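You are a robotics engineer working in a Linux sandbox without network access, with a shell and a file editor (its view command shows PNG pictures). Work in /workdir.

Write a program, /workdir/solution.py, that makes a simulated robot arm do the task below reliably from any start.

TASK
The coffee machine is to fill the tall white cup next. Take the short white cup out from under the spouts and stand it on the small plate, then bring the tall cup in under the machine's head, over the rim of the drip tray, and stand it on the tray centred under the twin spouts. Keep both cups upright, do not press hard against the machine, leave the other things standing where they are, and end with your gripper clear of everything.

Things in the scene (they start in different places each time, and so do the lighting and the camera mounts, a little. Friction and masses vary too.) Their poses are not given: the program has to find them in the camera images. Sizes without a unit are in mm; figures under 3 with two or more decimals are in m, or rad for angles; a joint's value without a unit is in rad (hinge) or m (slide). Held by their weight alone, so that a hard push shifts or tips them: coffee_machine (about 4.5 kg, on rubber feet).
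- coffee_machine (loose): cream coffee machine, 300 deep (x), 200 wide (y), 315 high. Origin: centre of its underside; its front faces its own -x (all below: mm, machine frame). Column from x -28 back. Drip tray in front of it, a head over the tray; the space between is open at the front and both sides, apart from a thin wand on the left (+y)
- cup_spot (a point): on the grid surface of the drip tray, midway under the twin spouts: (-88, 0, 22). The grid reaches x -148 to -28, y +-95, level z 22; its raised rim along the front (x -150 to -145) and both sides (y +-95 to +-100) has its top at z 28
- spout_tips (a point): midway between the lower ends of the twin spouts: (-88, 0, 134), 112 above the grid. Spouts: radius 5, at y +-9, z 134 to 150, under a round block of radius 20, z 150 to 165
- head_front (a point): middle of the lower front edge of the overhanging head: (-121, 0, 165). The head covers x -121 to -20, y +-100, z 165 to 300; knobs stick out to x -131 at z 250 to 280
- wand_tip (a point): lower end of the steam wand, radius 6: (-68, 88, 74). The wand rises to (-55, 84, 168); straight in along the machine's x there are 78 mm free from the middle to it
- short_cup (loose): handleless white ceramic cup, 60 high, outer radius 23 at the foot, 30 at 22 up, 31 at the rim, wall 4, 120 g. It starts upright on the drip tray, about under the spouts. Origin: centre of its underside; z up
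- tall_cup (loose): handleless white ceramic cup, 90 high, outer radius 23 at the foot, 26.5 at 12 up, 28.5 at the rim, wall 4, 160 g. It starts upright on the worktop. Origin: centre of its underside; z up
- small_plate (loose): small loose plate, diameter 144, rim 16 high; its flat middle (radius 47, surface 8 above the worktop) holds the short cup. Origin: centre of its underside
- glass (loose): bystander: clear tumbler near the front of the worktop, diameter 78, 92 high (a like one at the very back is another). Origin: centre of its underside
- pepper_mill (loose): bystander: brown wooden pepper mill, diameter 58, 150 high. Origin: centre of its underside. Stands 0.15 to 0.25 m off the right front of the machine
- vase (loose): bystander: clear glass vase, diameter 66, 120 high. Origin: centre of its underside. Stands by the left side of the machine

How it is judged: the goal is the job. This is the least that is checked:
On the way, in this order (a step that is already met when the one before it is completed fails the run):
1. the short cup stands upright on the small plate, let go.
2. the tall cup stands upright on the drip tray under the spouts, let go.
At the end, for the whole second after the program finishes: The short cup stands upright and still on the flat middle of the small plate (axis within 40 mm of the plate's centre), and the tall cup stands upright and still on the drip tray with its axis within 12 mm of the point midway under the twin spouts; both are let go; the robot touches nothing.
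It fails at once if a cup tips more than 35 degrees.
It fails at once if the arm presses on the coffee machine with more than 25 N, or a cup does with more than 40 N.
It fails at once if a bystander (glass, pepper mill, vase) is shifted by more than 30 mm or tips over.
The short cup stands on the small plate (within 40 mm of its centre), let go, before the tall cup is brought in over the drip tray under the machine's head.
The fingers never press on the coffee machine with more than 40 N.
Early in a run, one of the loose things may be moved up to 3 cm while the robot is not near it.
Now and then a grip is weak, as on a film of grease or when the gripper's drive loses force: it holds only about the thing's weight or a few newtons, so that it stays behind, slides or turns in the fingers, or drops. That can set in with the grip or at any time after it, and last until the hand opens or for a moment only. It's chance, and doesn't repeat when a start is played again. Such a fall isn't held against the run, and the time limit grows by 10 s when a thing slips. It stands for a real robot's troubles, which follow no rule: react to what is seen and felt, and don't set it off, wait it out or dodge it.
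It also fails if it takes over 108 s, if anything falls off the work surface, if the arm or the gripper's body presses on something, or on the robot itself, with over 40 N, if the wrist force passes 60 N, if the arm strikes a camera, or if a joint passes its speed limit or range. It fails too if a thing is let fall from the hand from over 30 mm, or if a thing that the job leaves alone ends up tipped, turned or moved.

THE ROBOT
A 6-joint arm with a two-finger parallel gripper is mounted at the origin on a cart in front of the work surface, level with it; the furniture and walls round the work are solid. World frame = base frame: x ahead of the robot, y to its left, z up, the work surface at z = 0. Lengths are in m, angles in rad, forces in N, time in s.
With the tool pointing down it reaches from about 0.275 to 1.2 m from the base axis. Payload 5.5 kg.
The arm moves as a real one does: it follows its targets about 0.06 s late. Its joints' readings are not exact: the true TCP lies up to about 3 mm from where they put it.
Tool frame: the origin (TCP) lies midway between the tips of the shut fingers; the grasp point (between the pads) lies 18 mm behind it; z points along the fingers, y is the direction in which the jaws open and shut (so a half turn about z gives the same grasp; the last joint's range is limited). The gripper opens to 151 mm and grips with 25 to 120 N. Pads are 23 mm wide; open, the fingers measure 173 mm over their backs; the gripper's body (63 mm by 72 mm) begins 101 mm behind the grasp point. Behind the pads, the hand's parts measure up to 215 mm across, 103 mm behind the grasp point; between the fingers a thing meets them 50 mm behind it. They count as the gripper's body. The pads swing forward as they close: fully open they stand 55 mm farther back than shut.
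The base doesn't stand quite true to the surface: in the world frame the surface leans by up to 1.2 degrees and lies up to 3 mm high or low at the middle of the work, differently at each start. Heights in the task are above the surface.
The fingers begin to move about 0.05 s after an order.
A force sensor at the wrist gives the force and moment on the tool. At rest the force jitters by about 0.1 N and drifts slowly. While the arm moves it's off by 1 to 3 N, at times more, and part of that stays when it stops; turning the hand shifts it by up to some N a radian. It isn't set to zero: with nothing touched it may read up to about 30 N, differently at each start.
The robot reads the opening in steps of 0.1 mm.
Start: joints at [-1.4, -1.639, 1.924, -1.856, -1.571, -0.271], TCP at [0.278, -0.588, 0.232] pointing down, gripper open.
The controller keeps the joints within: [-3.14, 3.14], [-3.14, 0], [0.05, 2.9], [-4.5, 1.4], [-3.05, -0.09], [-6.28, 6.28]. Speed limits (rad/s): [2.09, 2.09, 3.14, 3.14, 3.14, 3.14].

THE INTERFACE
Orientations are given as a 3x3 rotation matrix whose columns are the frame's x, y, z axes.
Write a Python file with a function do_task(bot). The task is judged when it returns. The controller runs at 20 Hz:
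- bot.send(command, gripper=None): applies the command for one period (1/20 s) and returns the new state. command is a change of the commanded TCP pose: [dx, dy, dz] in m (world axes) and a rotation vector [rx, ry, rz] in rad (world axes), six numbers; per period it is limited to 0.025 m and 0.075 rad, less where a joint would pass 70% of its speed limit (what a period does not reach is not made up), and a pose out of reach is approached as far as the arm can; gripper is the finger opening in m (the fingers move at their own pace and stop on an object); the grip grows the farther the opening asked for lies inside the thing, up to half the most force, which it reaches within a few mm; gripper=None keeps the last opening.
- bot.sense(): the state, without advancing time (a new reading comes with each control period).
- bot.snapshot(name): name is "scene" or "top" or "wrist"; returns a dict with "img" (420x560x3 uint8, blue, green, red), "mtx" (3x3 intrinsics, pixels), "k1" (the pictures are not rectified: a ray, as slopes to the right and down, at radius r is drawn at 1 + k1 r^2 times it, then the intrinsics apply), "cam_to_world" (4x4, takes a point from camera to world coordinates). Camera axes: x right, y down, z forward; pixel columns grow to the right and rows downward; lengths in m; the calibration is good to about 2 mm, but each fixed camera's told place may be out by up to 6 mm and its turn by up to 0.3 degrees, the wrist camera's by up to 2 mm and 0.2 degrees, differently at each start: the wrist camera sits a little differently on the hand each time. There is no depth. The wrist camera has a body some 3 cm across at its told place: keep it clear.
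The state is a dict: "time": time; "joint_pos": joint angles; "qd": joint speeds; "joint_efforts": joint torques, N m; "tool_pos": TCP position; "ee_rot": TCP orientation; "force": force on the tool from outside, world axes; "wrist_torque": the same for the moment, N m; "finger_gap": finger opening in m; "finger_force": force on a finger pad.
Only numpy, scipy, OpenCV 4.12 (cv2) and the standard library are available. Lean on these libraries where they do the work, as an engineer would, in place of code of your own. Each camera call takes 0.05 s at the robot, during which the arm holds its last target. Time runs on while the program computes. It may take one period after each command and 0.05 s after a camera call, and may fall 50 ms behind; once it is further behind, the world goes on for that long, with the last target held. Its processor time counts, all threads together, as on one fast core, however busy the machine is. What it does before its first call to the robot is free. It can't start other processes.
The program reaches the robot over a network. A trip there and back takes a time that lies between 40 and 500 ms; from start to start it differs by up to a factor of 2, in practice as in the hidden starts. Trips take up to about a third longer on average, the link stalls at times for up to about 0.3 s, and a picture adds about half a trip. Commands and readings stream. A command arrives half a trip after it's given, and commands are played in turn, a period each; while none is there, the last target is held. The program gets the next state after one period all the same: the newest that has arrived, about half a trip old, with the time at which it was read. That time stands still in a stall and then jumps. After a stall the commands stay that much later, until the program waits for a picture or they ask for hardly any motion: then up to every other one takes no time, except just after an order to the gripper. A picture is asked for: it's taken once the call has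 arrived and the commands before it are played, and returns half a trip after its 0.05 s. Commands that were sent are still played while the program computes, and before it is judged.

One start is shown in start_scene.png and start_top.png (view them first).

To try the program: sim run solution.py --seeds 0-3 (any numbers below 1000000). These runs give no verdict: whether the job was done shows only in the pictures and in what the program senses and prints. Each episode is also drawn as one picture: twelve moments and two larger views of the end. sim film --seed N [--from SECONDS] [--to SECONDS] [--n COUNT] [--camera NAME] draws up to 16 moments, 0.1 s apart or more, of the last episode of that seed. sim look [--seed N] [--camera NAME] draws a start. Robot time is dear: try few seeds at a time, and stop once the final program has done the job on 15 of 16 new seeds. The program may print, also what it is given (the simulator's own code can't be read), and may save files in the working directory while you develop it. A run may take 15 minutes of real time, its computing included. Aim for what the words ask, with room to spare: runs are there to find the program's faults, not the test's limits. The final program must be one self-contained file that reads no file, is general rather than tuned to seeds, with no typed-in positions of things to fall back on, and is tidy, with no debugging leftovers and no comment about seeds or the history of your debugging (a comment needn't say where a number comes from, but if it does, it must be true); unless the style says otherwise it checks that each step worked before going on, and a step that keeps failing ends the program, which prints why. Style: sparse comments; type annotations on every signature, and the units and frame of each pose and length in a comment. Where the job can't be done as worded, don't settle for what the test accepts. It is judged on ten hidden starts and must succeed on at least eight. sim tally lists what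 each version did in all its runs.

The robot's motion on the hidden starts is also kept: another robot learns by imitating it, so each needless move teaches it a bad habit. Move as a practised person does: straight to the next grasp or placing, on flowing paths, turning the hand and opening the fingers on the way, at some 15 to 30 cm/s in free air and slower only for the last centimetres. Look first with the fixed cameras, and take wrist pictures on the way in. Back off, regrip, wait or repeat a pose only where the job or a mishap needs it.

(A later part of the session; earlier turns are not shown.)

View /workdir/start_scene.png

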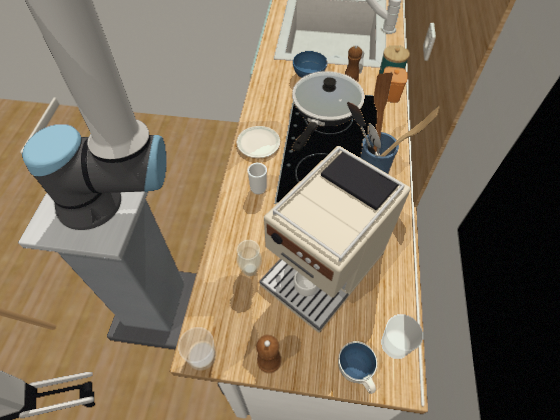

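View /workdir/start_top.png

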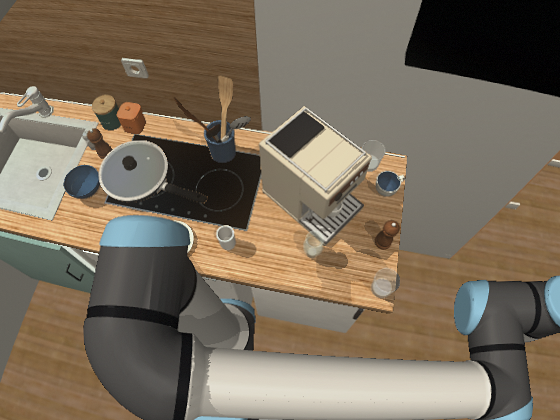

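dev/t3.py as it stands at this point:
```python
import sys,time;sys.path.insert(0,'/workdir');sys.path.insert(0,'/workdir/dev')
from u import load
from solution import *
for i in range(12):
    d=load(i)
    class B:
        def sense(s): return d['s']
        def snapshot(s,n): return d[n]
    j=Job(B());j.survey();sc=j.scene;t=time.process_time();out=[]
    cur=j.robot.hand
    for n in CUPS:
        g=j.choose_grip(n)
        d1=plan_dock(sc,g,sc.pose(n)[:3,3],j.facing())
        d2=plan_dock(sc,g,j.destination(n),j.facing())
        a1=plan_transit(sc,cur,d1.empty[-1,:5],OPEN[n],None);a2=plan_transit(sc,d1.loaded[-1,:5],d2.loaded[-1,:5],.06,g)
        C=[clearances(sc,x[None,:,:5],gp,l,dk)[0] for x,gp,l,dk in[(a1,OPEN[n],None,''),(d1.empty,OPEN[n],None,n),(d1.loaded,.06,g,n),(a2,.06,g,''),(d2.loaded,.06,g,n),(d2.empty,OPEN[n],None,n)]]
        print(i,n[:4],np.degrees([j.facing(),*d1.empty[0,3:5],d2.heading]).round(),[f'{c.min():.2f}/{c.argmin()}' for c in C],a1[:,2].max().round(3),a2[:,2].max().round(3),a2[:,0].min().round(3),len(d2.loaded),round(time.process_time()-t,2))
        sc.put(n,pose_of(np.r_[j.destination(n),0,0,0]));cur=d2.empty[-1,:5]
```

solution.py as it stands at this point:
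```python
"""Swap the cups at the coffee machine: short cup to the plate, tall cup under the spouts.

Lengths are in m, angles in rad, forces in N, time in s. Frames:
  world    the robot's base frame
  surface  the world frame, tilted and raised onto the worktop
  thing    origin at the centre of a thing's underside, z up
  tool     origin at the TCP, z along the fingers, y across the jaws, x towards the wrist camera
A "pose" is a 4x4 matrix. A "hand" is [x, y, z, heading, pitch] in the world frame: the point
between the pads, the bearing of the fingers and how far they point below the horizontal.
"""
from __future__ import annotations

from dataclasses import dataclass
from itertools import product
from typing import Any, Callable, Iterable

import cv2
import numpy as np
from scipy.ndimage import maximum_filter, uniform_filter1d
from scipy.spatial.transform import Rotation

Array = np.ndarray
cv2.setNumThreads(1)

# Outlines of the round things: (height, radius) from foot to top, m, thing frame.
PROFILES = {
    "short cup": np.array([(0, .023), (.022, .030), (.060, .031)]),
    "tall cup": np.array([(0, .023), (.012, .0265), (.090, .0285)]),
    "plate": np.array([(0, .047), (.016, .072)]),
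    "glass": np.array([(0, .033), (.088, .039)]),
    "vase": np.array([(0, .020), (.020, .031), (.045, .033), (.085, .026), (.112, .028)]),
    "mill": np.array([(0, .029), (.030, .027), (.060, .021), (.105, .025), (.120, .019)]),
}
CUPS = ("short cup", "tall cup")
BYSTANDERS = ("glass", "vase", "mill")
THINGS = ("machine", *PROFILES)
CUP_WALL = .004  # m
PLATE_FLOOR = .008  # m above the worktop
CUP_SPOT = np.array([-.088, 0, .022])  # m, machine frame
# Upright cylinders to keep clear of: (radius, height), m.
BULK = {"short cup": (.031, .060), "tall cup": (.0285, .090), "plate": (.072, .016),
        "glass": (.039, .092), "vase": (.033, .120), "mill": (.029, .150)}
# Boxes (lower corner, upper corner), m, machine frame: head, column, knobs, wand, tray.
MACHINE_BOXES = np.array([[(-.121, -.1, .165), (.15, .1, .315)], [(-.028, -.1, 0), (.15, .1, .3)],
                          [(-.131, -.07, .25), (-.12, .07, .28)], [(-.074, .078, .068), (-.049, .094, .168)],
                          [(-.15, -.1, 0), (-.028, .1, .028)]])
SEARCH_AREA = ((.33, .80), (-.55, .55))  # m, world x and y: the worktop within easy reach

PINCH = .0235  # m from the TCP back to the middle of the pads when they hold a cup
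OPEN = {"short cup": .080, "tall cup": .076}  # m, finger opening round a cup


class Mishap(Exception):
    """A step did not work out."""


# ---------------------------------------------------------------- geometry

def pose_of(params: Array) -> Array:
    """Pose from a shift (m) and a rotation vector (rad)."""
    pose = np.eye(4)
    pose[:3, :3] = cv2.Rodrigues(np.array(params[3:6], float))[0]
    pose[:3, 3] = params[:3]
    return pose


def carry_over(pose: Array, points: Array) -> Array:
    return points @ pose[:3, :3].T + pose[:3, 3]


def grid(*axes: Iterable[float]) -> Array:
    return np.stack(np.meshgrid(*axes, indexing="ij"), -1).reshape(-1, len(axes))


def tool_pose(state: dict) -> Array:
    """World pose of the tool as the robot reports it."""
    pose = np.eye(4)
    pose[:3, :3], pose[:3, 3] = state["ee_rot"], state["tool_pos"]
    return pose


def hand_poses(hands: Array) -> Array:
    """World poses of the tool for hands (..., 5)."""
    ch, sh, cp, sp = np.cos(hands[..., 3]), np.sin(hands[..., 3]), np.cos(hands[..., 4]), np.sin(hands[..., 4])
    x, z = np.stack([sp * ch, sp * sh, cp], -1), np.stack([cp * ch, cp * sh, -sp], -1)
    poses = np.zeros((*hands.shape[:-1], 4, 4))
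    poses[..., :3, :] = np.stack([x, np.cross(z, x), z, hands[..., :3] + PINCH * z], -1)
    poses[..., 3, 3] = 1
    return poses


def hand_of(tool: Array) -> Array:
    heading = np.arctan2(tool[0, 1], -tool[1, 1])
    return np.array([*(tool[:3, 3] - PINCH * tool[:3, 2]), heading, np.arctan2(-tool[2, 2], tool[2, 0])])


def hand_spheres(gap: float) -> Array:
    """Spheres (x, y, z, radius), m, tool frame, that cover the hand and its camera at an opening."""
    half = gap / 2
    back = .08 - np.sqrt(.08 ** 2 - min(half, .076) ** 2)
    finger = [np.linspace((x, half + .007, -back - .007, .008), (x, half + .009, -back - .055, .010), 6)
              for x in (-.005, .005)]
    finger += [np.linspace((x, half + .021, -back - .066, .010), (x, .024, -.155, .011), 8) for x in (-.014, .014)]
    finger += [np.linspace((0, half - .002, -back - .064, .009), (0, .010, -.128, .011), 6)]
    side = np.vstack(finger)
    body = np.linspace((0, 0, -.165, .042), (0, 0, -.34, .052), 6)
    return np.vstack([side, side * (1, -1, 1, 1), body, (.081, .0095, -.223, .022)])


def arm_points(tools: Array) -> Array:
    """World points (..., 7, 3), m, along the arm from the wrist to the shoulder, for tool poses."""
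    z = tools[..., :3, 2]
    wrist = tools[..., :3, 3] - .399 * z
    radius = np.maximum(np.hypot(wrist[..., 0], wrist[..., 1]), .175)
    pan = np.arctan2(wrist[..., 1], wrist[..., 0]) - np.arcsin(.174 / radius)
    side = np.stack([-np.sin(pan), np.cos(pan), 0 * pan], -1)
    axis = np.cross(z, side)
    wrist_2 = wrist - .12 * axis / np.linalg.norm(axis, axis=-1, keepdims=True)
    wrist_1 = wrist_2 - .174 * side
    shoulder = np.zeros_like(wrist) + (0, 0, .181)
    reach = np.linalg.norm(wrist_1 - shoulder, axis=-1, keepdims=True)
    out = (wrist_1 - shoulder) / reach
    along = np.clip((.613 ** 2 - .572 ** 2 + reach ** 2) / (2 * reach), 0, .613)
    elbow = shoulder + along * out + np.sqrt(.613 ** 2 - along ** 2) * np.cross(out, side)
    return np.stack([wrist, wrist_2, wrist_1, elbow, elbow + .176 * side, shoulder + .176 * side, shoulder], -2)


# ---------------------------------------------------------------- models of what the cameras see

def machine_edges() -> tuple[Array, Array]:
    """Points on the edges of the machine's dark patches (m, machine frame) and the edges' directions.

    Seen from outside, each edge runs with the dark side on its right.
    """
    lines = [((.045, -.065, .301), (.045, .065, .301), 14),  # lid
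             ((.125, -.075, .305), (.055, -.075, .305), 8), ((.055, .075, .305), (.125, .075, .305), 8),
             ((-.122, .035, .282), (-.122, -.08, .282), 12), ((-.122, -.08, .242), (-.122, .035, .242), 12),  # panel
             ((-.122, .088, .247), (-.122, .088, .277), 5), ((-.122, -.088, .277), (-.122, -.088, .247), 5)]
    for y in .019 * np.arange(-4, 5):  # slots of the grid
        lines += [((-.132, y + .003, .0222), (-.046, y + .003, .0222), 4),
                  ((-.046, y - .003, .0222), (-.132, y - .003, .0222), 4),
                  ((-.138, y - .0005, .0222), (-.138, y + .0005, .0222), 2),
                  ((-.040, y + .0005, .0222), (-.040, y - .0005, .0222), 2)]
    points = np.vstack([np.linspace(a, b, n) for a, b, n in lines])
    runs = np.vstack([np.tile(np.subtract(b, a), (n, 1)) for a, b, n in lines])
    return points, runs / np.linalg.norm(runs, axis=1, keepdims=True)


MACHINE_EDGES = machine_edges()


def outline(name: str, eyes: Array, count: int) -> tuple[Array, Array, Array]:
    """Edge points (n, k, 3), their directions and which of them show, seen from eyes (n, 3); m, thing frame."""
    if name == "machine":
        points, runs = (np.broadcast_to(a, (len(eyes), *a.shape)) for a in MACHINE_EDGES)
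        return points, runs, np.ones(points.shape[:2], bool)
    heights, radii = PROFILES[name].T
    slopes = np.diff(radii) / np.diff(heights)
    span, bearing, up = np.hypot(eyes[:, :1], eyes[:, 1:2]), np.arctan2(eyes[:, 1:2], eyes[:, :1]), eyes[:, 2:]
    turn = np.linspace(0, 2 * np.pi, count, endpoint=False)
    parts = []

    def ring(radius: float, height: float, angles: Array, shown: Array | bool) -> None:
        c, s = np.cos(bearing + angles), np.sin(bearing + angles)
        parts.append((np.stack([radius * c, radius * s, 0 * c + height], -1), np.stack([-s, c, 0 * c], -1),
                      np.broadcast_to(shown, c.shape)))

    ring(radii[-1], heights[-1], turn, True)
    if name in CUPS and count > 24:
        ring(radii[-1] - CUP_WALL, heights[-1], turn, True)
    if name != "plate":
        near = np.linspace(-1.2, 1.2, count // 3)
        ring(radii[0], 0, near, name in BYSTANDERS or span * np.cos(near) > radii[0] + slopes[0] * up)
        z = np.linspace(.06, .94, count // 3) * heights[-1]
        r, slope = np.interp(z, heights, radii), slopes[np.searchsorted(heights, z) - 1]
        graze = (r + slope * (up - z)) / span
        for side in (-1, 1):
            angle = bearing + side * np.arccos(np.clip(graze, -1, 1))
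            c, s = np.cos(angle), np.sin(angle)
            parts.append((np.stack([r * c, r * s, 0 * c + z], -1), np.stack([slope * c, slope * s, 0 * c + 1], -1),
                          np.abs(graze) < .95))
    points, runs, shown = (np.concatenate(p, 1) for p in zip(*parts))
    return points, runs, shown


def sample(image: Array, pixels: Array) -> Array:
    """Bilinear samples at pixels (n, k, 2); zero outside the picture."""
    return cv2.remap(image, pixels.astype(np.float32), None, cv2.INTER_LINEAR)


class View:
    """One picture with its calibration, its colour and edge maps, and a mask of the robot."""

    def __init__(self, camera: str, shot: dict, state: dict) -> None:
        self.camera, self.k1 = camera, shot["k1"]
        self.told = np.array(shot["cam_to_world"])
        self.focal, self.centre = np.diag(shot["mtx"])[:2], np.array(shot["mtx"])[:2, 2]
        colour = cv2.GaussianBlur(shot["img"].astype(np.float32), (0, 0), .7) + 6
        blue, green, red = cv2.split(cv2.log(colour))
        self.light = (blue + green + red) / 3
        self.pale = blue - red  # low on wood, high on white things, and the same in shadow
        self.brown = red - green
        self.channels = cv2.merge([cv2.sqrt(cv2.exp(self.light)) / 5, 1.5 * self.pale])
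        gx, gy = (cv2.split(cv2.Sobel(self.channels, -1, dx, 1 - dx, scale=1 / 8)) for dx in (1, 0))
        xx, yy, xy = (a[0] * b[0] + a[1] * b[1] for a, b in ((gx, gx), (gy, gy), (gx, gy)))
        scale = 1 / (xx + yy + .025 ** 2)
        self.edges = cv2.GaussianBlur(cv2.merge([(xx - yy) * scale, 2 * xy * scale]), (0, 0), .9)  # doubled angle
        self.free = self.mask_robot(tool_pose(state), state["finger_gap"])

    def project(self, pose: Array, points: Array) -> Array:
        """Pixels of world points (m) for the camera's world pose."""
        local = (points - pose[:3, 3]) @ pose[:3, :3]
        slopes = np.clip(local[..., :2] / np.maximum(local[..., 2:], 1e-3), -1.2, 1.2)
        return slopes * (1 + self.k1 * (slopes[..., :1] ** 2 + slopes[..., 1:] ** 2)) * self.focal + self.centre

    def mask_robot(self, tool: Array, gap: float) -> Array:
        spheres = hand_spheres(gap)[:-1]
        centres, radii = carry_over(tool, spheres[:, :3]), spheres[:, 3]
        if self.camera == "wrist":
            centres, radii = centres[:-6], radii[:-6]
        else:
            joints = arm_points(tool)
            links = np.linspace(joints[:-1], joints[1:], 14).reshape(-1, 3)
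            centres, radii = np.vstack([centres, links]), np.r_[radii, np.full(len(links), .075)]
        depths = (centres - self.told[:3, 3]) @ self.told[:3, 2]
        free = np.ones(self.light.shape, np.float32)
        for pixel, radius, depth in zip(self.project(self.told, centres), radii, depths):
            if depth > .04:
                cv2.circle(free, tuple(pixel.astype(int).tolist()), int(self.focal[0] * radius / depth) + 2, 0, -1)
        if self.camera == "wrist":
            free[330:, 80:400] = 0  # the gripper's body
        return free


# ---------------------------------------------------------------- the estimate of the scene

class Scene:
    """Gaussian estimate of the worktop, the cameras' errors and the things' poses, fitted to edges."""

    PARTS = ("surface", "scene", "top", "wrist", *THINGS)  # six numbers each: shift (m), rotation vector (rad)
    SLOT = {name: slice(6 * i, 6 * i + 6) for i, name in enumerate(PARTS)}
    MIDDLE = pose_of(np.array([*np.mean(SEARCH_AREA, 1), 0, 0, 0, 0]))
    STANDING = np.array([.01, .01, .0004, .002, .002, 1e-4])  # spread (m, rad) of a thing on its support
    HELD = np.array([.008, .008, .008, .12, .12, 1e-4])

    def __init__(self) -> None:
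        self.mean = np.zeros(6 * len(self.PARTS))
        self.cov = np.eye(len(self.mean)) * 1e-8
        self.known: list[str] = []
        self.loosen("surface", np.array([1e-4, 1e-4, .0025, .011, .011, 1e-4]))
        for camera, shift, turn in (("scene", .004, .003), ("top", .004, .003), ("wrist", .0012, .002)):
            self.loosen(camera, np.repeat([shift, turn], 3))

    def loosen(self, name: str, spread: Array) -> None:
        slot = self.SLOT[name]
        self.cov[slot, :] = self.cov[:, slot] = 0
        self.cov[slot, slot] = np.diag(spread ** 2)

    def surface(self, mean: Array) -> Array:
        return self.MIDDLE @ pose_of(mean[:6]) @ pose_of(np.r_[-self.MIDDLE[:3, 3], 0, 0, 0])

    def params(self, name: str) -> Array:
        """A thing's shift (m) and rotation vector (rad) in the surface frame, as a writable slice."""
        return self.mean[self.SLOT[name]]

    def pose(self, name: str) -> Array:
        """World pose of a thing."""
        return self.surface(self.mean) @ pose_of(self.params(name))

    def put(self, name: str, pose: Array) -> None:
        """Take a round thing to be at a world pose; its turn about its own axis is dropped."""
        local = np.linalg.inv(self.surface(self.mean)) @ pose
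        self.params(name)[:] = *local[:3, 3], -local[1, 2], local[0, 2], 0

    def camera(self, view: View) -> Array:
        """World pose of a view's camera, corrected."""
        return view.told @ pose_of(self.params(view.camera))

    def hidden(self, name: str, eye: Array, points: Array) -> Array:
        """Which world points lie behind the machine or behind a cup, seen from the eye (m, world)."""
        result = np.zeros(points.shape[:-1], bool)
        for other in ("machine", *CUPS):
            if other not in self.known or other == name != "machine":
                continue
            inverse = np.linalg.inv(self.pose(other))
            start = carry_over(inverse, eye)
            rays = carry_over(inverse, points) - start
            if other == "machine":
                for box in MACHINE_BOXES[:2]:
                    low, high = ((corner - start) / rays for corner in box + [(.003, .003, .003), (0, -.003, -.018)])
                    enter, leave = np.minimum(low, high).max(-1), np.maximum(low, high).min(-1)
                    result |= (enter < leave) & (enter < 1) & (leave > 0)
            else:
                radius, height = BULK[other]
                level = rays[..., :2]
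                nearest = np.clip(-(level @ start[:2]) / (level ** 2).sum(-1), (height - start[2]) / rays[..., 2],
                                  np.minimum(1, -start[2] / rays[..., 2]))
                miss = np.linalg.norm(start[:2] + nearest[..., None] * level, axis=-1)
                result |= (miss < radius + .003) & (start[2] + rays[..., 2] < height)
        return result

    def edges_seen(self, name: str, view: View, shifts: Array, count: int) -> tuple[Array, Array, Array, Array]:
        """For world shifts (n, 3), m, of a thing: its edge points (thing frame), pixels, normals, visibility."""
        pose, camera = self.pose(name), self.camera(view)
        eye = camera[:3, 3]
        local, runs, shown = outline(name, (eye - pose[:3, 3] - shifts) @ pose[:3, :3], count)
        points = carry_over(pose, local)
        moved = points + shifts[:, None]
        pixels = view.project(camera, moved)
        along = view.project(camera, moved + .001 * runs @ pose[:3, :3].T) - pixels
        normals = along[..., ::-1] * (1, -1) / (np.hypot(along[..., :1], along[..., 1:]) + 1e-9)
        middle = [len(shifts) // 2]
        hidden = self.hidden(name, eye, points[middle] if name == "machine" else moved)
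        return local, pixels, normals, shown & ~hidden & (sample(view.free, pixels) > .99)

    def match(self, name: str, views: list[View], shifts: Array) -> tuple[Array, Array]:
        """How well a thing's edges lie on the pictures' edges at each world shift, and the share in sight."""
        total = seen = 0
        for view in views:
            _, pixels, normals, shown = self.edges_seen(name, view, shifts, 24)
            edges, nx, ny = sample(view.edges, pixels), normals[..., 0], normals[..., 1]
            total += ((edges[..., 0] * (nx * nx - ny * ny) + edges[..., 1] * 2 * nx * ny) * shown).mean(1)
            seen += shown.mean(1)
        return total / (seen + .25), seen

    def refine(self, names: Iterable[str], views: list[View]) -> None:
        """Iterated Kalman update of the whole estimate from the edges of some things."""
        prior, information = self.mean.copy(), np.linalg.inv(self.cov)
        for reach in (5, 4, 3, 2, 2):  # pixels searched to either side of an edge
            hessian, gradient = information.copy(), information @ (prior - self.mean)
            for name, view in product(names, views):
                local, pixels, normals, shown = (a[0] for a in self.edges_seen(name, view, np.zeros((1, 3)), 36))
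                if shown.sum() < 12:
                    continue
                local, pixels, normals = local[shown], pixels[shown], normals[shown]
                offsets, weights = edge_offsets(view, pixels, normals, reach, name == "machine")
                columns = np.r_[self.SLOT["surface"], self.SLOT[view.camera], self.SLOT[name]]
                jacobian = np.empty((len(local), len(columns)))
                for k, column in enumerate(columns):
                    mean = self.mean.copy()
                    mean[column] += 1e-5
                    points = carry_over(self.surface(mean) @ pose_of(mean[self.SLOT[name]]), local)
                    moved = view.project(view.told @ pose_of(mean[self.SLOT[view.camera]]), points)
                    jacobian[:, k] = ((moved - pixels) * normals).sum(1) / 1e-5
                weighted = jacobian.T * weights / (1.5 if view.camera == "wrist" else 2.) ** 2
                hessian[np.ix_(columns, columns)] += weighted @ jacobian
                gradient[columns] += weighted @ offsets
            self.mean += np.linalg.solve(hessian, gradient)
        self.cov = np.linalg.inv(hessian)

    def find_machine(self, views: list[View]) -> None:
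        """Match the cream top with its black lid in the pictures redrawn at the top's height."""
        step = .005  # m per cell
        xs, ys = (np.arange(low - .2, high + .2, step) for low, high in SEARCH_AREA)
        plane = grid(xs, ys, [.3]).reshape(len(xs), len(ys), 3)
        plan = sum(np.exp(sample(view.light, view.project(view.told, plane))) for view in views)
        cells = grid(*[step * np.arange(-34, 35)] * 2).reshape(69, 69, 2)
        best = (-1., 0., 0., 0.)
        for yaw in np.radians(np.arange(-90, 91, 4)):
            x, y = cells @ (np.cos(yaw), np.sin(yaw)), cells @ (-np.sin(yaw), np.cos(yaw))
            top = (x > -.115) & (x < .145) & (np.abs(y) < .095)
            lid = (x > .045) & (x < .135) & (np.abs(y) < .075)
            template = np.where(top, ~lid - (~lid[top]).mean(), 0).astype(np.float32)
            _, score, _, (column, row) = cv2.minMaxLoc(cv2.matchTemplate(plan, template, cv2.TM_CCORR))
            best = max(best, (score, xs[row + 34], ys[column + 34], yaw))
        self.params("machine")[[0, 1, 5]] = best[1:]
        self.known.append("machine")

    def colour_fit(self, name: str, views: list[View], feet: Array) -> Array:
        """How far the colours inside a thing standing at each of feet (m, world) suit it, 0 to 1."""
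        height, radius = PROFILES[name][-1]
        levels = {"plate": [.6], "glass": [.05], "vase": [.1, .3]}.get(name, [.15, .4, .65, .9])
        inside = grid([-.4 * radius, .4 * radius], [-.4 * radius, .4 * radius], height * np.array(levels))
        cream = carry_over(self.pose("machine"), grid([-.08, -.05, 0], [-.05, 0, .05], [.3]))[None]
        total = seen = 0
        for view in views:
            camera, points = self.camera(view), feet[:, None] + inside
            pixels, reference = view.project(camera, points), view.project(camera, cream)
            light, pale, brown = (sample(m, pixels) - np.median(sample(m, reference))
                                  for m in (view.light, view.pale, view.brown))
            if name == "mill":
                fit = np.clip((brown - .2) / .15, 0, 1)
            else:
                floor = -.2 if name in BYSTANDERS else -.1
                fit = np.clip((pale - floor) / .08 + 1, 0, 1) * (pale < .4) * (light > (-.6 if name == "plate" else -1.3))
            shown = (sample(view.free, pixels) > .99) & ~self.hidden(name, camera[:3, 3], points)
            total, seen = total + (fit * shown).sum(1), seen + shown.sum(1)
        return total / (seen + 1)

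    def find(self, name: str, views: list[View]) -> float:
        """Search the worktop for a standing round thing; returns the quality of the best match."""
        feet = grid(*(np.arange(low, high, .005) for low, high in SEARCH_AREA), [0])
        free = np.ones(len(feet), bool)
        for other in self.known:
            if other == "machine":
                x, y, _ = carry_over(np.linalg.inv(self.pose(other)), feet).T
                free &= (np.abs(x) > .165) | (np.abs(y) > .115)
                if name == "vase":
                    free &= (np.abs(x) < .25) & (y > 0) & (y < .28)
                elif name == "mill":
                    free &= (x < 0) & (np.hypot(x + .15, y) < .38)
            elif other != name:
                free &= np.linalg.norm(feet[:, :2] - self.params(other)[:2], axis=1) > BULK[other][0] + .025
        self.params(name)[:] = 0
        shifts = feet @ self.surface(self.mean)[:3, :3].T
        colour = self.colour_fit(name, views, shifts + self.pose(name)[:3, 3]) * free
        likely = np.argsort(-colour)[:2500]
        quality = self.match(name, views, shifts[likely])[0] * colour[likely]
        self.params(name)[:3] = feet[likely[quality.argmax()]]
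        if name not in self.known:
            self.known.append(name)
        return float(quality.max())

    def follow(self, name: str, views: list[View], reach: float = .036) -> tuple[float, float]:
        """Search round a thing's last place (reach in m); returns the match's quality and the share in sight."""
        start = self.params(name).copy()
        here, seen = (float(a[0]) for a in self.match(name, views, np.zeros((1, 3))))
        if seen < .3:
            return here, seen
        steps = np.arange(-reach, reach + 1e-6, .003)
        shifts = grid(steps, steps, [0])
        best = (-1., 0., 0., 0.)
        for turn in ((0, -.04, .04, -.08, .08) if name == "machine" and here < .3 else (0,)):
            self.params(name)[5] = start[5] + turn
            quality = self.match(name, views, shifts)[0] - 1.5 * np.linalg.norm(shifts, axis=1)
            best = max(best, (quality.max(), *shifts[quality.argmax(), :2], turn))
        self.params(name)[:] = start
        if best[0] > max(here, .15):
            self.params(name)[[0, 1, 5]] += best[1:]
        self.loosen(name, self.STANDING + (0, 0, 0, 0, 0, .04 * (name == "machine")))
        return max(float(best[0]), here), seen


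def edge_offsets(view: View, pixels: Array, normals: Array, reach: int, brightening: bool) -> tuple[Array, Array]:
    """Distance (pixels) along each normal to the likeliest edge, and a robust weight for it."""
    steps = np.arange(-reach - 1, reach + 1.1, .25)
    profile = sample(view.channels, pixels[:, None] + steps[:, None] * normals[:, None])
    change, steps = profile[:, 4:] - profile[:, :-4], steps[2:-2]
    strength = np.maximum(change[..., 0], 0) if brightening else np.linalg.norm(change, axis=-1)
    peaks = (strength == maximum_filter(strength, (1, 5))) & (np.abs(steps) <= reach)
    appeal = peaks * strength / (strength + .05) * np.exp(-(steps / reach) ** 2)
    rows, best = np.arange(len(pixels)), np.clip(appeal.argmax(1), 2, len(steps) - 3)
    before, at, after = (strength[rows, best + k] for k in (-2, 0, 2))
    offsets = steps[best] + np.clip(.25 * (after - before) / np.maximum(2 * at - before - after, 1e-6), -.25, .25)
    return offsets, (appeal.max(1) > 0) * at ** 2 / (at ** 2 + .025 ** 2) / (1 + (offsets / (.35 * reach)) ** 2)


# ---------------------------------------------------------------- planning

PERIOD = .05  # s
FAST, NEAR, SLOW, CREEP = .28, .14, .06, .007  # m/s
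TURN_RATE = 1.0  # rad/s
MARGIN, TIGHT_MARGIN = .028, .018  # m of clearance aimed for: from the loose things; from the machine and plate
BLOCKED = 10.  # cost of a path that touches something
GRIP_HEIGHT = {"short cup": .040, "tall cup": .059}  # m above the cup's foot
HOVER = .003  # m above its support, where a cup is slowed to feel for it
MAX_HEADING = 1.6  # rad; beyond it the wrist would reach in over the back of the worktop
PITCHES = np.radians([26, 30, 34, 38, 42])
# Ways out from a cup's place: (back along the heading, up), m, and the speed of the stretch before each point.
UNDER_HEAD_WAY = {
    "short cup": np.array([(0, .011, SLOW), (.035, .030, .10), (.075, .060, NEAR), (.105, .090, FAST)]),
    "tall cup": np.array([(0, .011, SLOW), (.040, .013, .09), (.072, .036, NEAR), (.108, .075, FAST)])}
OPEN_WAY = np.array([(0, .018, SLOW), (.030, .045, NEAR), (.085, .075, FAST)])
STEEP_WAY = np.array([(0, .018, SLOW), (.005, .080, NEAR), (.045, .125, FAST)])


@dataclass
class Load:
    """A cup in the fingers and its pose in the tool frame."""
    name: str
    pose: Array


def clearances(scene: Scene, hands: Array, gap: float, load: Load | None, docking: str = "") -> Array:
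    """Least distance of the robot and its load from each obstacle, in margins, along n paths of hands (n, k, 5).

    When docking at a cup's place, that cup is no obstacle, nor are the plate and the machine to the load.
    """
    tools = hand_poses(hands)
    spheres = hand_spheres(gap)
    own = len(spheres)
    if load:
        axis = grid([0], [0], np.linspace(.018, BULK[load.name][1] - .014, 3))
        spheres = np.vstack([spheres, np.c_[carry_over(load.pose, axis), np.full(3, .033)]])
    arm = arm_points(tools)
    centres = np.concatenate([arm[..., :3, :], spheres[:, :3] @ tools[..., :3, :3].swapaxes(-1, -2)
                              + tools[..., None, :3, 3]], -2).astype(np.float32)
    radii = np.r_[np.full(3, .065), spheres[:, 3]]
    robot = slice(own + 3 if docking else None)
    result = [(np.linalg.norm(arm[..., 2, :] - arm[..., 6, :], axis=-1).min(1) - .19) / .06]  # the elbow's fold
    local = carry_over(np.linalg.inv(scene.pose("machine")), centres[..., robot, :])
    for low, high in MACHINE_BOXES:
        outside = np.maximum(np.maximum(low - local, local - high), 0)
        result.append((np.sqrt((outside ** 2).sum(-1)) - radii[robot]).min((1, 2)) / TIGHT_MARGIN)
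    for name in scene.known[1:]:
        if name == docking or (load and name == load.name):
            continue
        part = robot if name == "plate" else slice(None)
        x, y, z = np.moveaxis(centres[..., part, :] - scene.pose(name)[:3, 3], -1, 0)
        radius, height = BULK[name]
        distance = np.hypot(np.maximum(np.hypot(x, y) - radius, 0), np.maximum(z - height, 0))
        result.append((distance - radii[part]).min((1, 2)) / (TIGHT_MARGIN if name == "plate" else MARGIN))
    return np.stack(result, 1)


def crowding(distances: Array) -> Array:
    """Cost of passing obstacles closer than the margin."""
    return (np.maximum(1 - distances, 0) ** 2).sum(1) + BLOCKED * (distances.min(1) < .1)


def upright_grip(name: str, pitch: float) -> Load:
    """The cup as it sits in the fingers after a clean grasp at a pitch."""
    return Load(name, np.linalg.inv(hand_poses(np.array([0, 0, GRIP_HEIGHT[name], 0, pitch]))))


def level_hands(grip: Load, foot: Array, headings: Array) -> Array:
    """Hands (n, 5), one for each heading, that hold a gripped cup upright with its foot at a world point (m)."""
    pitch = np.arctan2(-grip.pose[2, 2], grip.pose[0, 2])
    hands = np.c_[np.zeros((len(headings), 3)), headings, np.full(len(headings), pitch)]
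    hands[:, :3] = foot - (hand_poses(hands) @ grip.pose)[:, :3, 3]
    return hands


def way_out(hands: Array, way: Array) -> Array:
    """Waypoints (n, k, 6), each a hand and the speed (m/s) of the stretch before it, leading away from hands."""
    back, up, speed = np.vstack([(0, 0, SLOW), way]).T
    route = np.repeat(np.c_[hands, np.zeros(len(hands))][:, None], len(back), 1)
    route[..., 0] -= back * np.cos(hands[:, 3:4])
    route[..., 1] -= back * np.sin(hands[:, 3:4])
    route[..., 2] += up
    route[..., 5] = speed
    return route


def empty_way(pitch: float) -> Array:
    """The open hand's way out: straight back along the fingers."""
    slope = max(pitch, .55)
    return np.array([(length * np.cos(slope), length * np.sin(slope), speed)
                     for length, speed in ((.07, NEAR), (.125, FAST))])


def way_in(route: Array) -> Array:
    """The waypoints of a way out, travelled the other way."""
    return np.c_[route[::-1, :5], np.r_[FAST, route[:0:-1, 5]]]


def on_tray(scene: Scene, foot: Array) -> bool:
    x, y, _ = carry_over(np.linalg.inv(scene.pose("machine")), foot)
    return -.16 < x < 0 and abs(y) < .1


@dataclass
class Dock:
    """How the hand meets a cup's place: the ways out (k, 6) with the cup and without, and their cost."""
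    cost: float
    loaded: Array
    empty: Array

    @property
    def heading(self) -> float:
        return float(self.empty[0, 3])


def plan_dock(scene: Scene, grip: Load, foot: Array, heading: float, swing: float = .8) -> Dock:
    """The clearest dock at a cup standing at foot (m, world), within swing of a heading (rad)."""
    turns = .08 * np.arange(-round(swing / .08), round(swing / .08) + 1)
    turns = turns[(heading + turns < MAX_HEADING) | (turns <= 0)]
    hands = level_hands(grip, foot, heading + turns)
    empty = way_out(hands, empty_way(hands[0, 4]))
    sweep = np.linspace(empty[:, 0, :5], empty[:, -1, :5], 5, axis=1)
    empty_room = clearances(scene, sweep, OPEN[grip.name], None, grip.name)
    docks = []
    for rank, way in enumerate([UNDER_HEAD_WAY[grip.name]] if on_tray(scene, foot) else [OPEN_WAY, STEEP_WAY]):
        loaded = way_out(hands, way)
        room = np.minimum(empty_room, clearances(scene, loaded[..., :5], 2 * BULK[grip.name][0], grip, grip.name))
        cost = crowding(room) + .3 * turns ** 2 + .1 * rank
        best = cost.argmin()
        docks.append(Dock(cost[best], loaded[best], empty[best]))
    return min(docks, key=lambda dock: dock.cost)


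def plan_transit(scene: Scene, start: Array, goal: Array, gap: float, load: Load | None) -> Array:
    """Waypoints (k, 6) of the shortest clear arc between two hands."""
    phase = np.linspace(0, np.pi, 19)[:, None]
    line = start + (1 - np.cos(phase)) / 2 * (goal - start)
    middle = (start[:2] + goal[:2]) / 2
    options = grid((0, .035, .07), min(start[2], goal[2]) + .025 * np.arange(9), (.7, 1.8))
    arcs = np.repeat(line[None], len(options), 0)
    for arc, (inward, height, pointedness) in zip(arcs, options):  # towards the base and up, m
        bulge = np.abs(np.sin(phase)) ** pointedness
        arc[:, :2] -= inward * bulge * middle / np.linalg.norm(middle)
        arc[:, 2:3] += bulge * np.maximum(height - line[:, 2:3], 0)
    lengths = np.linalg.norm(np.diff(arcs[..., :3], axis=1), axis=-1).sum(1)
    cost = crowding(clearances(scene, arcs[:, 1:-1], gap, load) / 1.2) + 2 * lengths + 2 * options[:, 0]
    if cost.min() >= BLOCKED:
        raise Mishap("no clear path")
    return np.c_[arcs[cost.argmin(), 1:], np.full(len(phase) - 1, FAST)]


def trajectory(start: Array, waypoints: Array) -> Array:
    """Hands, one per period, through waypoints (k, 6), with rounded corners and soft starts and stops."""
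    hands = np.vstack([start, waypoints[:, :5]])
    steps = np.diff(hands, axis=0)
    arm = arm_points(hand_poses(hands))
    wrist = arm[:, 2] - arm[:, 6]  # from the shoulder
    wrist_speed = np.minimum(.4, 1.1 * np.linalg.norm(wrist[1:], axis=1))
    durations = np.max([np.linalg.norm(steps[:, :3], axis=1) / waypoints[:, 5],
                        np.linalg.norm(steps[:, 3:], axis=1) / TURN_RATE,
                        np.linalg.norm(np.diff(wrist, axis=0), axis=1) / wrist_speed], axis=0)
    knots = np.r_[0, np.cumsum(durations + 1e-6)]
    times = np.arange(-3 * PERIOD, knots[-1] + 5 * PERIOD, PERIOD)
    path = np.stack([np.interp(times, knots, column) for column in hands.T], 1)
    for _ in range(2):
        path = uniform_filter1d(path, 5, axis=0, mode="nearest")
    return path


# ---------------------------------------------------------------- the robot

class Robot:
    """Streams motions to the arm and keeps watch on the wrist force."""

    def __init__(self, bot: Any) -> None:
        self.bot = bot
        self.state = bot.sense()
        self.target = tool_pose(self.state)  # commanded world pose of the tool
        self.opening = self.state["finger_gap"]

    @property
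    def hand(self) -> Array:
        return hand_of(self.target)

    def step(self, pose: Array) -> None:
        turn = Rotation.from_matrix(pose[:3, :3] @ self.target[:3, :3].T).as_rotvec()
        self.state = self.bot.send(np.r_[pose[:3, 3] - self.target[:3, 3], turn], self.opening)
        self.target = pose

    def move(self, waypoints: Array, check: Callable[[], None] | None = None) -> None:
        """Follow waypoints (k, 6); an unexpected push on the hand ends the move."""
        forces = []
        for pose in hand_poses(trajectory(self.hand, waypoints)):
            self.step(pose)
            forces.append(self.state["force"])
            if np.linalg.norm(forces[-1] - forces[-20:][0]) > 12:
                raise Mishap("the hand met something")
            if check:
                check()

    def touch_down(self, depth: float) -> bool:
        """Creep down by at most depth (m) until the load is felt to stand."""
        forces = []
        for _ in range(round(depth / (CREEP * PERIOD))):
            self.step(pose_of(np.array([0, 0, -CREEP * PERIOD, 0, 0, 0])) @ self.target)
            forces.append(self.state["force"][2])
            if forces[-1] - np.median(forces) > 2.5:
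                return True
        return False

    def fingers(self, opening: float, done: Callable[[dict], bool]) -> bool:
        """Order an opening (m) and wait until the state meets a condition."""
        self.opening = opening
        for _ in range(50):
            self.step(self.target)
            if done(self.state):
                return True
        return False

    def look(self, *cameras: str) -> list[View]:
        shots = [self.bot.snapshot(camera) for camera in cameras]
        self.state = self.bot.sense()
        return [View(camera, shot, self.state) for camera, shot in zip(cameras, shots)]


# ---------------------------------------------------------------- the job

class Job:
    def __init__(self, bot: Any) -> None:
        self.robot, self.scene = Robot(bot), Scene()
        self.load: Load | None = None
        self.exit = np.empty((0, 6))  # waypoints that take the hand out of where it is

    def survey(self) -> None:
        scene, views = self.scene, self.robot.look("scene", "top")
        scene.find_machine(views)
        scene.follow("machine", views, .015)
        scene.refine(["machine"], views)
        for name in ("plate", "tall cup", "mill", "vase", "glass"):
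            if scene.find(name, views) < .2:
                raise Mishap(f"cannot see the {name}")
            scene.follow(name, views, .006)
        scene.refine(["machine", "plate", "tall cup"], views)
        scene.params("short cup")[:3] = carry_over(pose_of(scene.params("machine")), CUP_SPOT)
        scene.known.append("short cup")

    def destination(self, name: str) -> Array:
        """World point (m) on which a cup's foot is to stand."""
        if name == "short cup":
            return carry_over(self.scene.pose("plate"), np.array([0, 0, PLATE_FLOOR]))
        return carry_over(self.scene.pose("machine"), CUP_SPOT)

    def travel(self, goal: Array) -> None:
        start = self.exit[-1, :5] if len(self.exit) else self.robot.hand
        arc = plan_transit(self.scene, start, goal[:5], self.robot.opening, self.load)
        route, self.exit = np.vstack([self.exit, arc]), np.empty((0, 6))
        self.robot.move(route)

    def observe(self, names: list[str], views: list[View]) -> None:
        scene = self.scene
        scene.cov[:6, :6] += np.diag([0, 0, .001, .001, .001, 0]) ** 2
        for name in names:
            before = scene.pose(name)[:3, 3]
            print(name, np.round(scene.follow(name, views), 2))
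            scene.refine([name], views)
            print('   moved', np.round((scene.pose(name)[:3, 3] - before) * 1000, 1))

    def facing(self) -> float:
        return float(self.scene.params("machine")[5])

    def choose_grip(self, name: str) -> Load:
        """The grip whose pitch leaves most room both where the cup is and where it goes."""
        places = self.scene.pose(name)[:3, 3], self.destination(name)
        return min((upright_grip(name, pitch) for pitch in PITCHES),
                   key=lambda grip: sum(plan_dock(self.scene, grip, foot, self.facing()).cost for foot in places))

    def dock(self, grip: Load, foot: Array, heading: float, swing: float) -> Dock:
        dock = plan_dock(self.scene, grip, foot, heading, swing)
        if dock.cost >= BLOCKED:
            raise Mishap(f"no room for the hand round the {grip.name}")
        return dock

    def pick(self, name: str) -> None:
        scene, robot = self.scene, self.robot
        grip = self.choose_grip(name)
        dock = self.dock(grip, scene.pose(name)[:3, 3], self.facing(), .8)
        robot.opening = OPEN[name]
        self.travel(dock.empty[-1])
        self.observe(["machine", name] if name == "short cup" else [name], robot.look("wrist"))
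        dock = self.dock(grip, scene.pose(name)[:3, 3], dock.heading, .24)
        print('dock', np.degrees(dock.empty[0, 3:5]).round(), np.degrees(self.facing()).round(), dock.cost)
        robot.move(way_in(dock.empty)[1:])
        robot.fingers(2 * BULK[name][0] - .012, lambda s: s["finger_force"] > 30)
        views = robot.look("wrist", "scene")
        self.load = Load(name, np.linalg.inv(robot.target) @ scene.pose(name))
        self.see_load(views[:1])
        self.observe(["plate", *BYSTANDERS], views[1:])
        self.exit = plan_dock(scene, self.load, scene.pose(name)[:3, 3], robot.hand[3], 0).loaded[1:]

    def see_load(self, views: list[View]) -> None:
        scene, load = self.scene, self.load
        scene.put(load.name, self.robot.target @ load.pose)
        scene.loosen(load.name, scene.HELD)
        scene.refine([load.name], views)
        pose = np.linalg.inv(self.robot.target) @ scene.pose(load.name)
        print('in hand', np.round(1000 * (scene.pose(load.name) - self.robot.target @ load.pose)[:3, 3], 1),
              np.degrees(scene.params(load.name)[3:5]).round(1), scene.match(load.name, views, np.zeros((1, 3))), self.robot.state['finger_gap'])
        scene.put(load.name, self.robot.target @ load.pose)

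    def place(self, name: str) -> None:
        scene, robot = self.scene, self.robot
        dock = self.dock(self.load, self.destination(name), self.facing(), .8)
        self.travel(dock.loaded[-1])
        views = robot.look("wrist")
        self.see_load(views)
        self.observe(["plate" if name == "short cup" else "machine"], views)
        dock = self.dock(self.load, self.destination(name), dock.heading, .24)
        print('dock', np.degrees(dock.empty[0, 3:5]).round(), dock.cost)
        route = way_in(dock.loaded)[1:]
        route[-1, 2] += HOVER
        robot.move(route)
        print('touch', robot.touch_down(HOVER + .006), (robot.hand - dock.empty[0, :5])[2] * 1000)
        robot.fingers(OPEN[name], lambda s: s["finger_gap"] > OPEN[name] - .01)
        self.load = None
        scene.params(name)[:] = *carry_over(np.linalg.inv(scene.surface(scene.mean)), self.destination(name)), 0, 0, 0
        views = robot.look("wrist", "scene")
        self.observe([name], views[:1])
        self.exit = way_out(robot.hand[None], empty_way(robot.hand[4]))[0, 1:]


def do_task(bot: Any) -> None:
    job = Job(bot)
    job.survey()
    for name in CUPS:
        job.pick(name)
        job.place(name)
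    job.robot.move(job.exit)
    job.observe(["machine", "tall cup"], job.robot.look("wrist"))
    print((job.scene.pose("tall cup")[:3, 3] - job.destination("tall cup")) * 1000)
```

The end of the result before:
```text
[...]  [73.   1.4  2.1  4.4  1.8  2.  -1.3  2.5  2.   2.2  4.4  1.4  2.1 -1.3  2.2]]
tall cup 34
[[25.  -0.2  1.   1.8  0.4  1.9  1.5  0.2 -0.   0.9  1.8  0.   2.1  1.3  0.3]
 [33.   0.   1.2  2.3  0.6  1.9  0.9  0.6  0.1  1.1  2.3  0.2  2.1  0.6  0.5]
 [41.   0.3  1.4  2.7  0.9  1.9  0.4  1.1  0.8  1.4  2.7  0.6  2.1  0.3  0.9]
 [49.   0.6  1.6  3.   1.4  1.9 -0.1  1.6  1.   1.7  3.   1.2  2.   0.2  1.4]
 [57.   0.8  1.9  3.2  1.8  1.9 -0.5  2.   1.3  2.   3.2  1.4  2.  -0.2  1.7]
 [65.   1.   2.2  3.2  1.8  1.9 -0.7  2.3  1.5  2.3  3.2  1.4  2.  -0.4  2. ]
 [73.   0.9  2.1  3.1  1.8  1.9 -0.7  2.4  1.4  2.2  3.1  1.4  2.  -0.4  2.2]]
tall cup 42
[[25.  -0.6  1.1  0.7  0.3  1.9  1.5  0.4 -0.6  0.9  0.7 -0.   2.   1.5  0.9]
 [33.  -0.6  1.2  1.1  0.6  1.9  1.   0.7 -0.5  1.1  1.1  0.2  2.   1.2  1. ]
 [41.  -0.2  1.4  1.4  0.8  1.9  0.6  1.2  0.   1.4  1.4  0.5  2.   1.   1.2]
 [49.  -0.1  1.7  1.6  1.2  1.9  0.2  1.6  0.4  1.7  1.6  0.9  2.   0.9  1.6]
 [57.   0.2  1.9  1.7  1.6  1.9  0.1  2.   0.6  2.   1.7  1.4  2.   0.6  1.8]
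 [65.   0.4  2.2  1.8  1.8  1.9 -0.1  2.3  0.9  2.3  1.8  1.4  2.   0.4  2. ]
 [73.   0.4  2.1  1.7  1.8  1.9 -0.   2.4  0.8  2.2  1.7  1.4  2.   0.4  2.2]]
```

```bash
cd /workdir; python3 - <<'E'
s=open('dev/part2.py').read()
s=s.replace("(np.maximum(1 - distances, 0) ** 2).sum(1) + BLOCKED * (distances.min(1) < .1)","(.5 * np.maximum(1 / np.maximum(distances, .02) - 1, 0) ** 1.3).sum(1)")
s=s.replace("BLOCKED = 10.  # cost of a path that touches something","BLOCKED = 15.  # cost of a path that all but touches something")
s=s.replace('''def way_out(hands: Array, way: Array) -> Array:
    """Waypoints (n, k, 6), each a hand and the speed (m/s) of the stretch before it, leading away from hands."""
    back, up, speed = np.vstack([(0, 0, SLOW), way]).T
''','''def way_out(hands: Array, way: Array, veer: float) -> Array:
    """Waypoints (n, k, 6), each a hand and the speed (m/s) of the stretch before it, leading away from hands.

    Once the fingertips are out, the way bears left by veer m for each m it goes back.
    """
    back, up, speed = np.vstack([(0, 0, SLOW), way]).T
    left = veer * np.maximum(back - .04, 0)
    cos, sin = np.cos(hands[:, 3:4]), np.sin(hands[:, 3:4])
''').replace("-= back * np.cos(hands[:, 3:4])","-= back * cos + left * sin").replace("-= back * np.sin(hands[:, 3:4])","-= back * sin - left * cos")
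s=s.replace("((.07, NEAR), (.125, FAST))","((.052, .11), (.09, FAST), (.125, FAST))")
a=s.index("    empty = way_out(hands, empty_way(hands[0, 4]))");b=s.index("def plan_transit")
s=s[:a]+'''    docks = []
    for veer in (0, .4, -.4):
        empty = way_out(hands, empty_way(hands[0, 4]), veer)
        empty_room = clearances(scene, empty[..., :5], OPEN[grip.name], None, grip.name)
        for rank, way in enumerate([UNDER_HEAD_WAY[grip.name]] if on_tray(scene, foot) else [OPEN_WAY, STEEP_WAY]):
            loaded = way_out(hands, way, veer)
            room = clearances(scene, loaded[..., :5], 2 * BULK[grip.name][0], grip, grip.name)
            cost = crowding(np.minimum(empty_room, room)) + .3 * turns ** 2 + .1 * rank + .2 * abs(veer)
            best = cost.argmin()
            docks.append(Dock(cost[best], loaded[best], empty[best]))
            if cost[best] < .25:
                return docks[-1]
    return min(docks, key=lambda dock: dock.cost)


'''+s[b:]
s=s.replace("way_out(robot.hand[None], empty_way(robot.hand[4]))[0, 1:]","plan_dock(scene, upright_grip(name, robot.hand[4]), scene.pose(name)[:3, 3], robot.hand[3], 0).empty[1:]")
open('dev/part2.py','w').write(s)
E
cat dev/part1.py dev/part2.py > solution.py; cat solution.py dev/rec.py > dev/cur.py;OMP_NUM_THREADS=1 python3 dev/t3.py; sim run dev/cur.py --seeds 1-2 --film
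```

```text
0 shor [52. 38. 26. 52.] ['1.18/8', '1.03/5', '0.91/5', '1.52/8', '0.82/6', '0.94/6'] 0.255 0.151 0.39 4 0.12
0 tall [52. 61. 26. 38.] ['1.15/9', '1.34/0', '1.34/0', '1.16/8', '1.20/1', '1.24/7'] 0.162 0.212 0.431 5 0.27
1 shor [59. 41. 26. 59.] ['1.08/8', '1.03/5', '0.92/5', '1.30/8', '0.82/6', '0.94/6'] 0.255 0.15 0.381 4 0.12
1 tall [59. 59. 26. 41.] ['1.34/9', '1.20/0', '1.20/0', '1.11/8', '1.17/1', '1.17/8'] 0.189 0.235 0.415 5 0.24
2 shor [60. 51. 42. 69.] ['0.82/8', '0.82/8', '0.83/5', '1.02/10', '0.73/6', '0.91/6'] 0.255 0.226 0.411 4 0.2
2 tall [60. 60. 26. 37.] ['1.17/10', '4.44/7', '4.63/7', '1.20/7', '0.92/1', '0.85/7'] 0.168 0.153 0.382 5 0.34
3 shor [62. 48. 26. 62.] ['1.01/8', '1.01/8', '0.91/5', '1.35/8', '0.82/6', '0.94/6'] 0.255 0.151 0.415 4 0.12
3 tall [62. 75. 30. 48.] ['1.31/10', '0.86/0', '0.86/0', '0.72/1', '0.84/1', '1.15/7'] 0.184 0.257 0.403 5 0.27
4 shor [68. 91. 42. 68.] ['0.58/8', '0.58/8', '0.57/1', '1.26/8', '0.73/6', '0.91/6'] 0.255 0.252 0.414 4 0.15
4 tall [68. 77. 30. 40.] ['1.22/10', '0.64/9', '0.64/9', '0.98/8', '0.60/1', '0.62/8'] 0.199 0.309 0.416 5 0.33
5 shor [55. 46. 26. 55.] ['1.17/8', '1.02/5', '0.91/5', '1.56/8', '0.82/6', '0.94/6'] 0.255 0.148 0.385 4 0.12
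5 tall [55. 69. 34. 51.] ['1.39/10', '1.02/0', '1.02/0', '0.73/1', '0.82/1', '0.99/7'] 0.182 0.239 0.432 5 0.28
6 shor [68. 45. 38. 72.] ['0.58/9', '0.58/9', '0.85/5', '0.95/1', '0.75/6', '0.92/6'] 0.255 0.249 0.435 4 0.21
6 tall [68. 68. 26. 45.] ['1.14/10', '4.86/7', '5.04/7', '1.06/8', '0.75/8', '0.60/7'] 0.176 0.156 0.394 5 0.37
7 shor [55. 41. 26. 64.] ['0.99/8', '0.99/8', '0.92/5', '1.11/1', '0.82/6', '0.94/6'] 0.255 0.224 0.419 4 0.11
7 tall [55. 78. 26. 41.] ['1.27/11', '1.09/10', '1.09/10', '1.31/8', '1.14/1', '1.07/7'] 0.128 0.238 0.407 5 0.24
8 shor [56. 47. 26. 56.] ['1.10/8', '1.05/5', '0.93/5', '1.47/8', '0.82/6', '0.94/6'] 0.255 0.152 0.396 4 0.11
8 tall [56. 74. 34. 51.] ['1.28/10', '1.08/9', '1.08/9', '1.03/1', '0.91/1', '1.00/7'] 0.165 0.233 0.427 5 0.24
9 shor [65. 51. 42. 65.] ['0.97/8', '0.92/8', '0.84/5', '1.27/8', '0.73/6', '0.91/6'] 0.255 0.227 0.421 4 0.14
9 tall [65. 74. 34. 46.] ['1.31/10', '1.04/0', '1.04/0', '1.03/8', '0.59/1', '0.90/8'] 0.178 0.283 0.417 5 0.3
10 shor [54. 31. 26. 63.] ['1.22/8', '1.02/5', '0.91/5', '1.27/1', '0.82/6', '0.94/6'] 0.255 0.226 0.419 4 0.11
10 tall [54. 77. 26. 31.] ['1.25/11', '1.16/10', '1.16/10', '1.23/8', '1.03/1', '1.07/4'] 0.129 0.239 0.419 5 0.24
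11 shor [62. 53. 42. 71.] ['1.10/8', '1.00/5', '0.83/5', '0.74/1', '0.73/6', '0.91/6'] 0.255 0.22 0.414 4 0.15
11 tall [62. 67. 26. 39.] ['1.39/7', '1.47/0', '1.47/0', '1.06/8', '1.00/1', '0.96/7'] 0.147 0.232 0.397 5 0.28
seed 1: ran (26.63 s, 2.09 s of it while the program computed)
  peaks (forces smoothed over 0.04 s; joint_speed as a share of its limit): {'wrist_N': 29.11, 'joint_speed': 0.38}
  printed:
    log 26294643
    machine [0.44 0.31]
       moved [-4.2  0.5 -0.4]
    short cup [0.45 0.96]
       moved [ 3.2  3.9 -1.1]
    dock [41. 26.] 60.0 0.023647763744690957
    in hand [-0.1  2.3 -0.6] [-0.   0.4] (array([0.41580412]), array([0.45833333])) 0.05858
    plate [0.6  0.54]
       moved [ -8. -19.   0.]
    glass [0.52 1.  ]
       moved [0.2 0.5 0.1]
    vase [0.48 0.96]
       moved [-3.2  4.5  0. ]
    mill [0.49 0.96]
       moved [-2.2  4.9  0.2]
    in hand [-1.6  0.5  0.2] [-0.8  0. ] (array([0.52053012]), array([0.47916667])) 0.058464
    plate [0. 0.]
       moved [0. 0. 0.]
    dock [60. 26.] 0.059814335335535825
    touch True 1.2499999999999596
    short cup [0.55 0.94]
       moved [-1.1  1.6  2.2]
    tall cup [0.62 0.96]
       moved [-2.4 -0.4 -2.1]
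    dock [60. 26.] 60.0 0.0
    in hand [-0.8  1.1 -0.2] [-0.2 -0.1] (array([0.59246848]), array([0.4375])) 0.05278
    plate [0.72 1.  ]
       moved [-0.3  0.4  0.1]
    glass [0.52 1.  ]
       moved [-0.1  0.3  0.1]
    vase [0.49 0.96]
       moved [ 0.1 -1.9  0. ]
    mill [0.5  0.96]
       moved [-0.2  0.1  0.1]
    in hand [-0.6  2.  -0.9] [ 0.5 -0.3] (array([0.60041096]), array([0.45833333])) 0.052664
    machine [0.08 0.1 ]
       moved [ 0.  -0.1 -0.4]
    dock [41. 26.] 0.0
    touch True -0.850000000000059
    tall cup [0.36 0.85]
       moved [-0.7  0.9 -0.3]
    machine [0.4  0.38]
       moved [-0.2  0.2  0.3]
    tall cup [0.47 0.96]
       moved [ 0.1 -0.1 -0.5]
    [-0.85037521  0.41366803 -0.20645755]
seed 2: ran (29.47 s, 2.15 s of it while the program computed)
  peaks (forces smoothed over 0.04 s; joint_speed as a share of its limit): {'wrist_N': 25.93, 'joint_speed': 0.5}
  printed:
    log 26294617
    machine [0.43 0.46]
       moved [-3.5 -2.4  0.7]
    short cup [0.41 0.92]
       moved [-2.1 -0.9 -1. ]
    dock [51. 42.] 60.0 0.27526558853496413
    in hand [-0.5 -1.3 -1.4] [-2.1  1.4] (array([0.26355129]), array([0.35416667])) 0.058928
    plate [0.71 1.  ]
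       moved [-0.2 -0.1  0.2]
    glass [0.5 1. ]
       moved [-2.6  3.3  0. ]
    vase [0.49 0.88]
       moved [-0.5  1.6  0. ]
    mill [0.48 0.96]
       moved [-3.2  5.2  0.1]
    in hand [ 0.1  1.6 -3.2] [-1.   0.4] (array([0.379753]), array([0.375])) 0.058928
    plate [0.62 0.58]
       moved [-3.3 -5.1  0.1]
    dock [69. 42.] 0.2655844291488604
    touch True 0.1999999999999641
    short cup [0.51 0.71]
       moved [ 2.   2.  -0.1]
    tall cup [0.62 0.96]
       moved [ 9.4 28.2 -2.4]
    dock [60. 26.] 60.0 0.0
    in hand [ 0.6  1.  -1.1] [ 0.1 -0.1] (array([0.57965896]), array([0.41666667])) 0.05336
    plate [0.66 0.83]
       moved [3.1 5.  0.2]
    glass [0.5 1. ]
       moved [-0.2  2.2  0.1]
    vase [0.52 0.96]
       moved [-0.1  0.4  0.1]
    mill [0.47 0.96]
       moved [-1.2  1.4  0. ]
    in hand [ 0.8  1.2 -2.1] [-0.7  0.3] (array([0.52104854]), array([0.4375])) 0.05336
    machine [0.17 0.16]
       moved [0.  0.  2.4]
    dock [37. 27.] 0.16829147850740633
    touch True -4.700000000000065
    tall cup [0.33 0.85]
       moved [ 0.5 -0.5 -0.1]
    machine [0.49 0.39]
       moved [-0.9 -0.1  0.3]
    tall cup [0.39 0.9 ]
       moved [-0.6 -0.8 -0.2]
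    [ 0.6035086  -1.19125586 -0.16440077]
seed 1 drawn, picture: /workdir/pics/film_15_1.png
seed 2 drawn, picture: /workdir/pics/film_15_2.png
2 run
```

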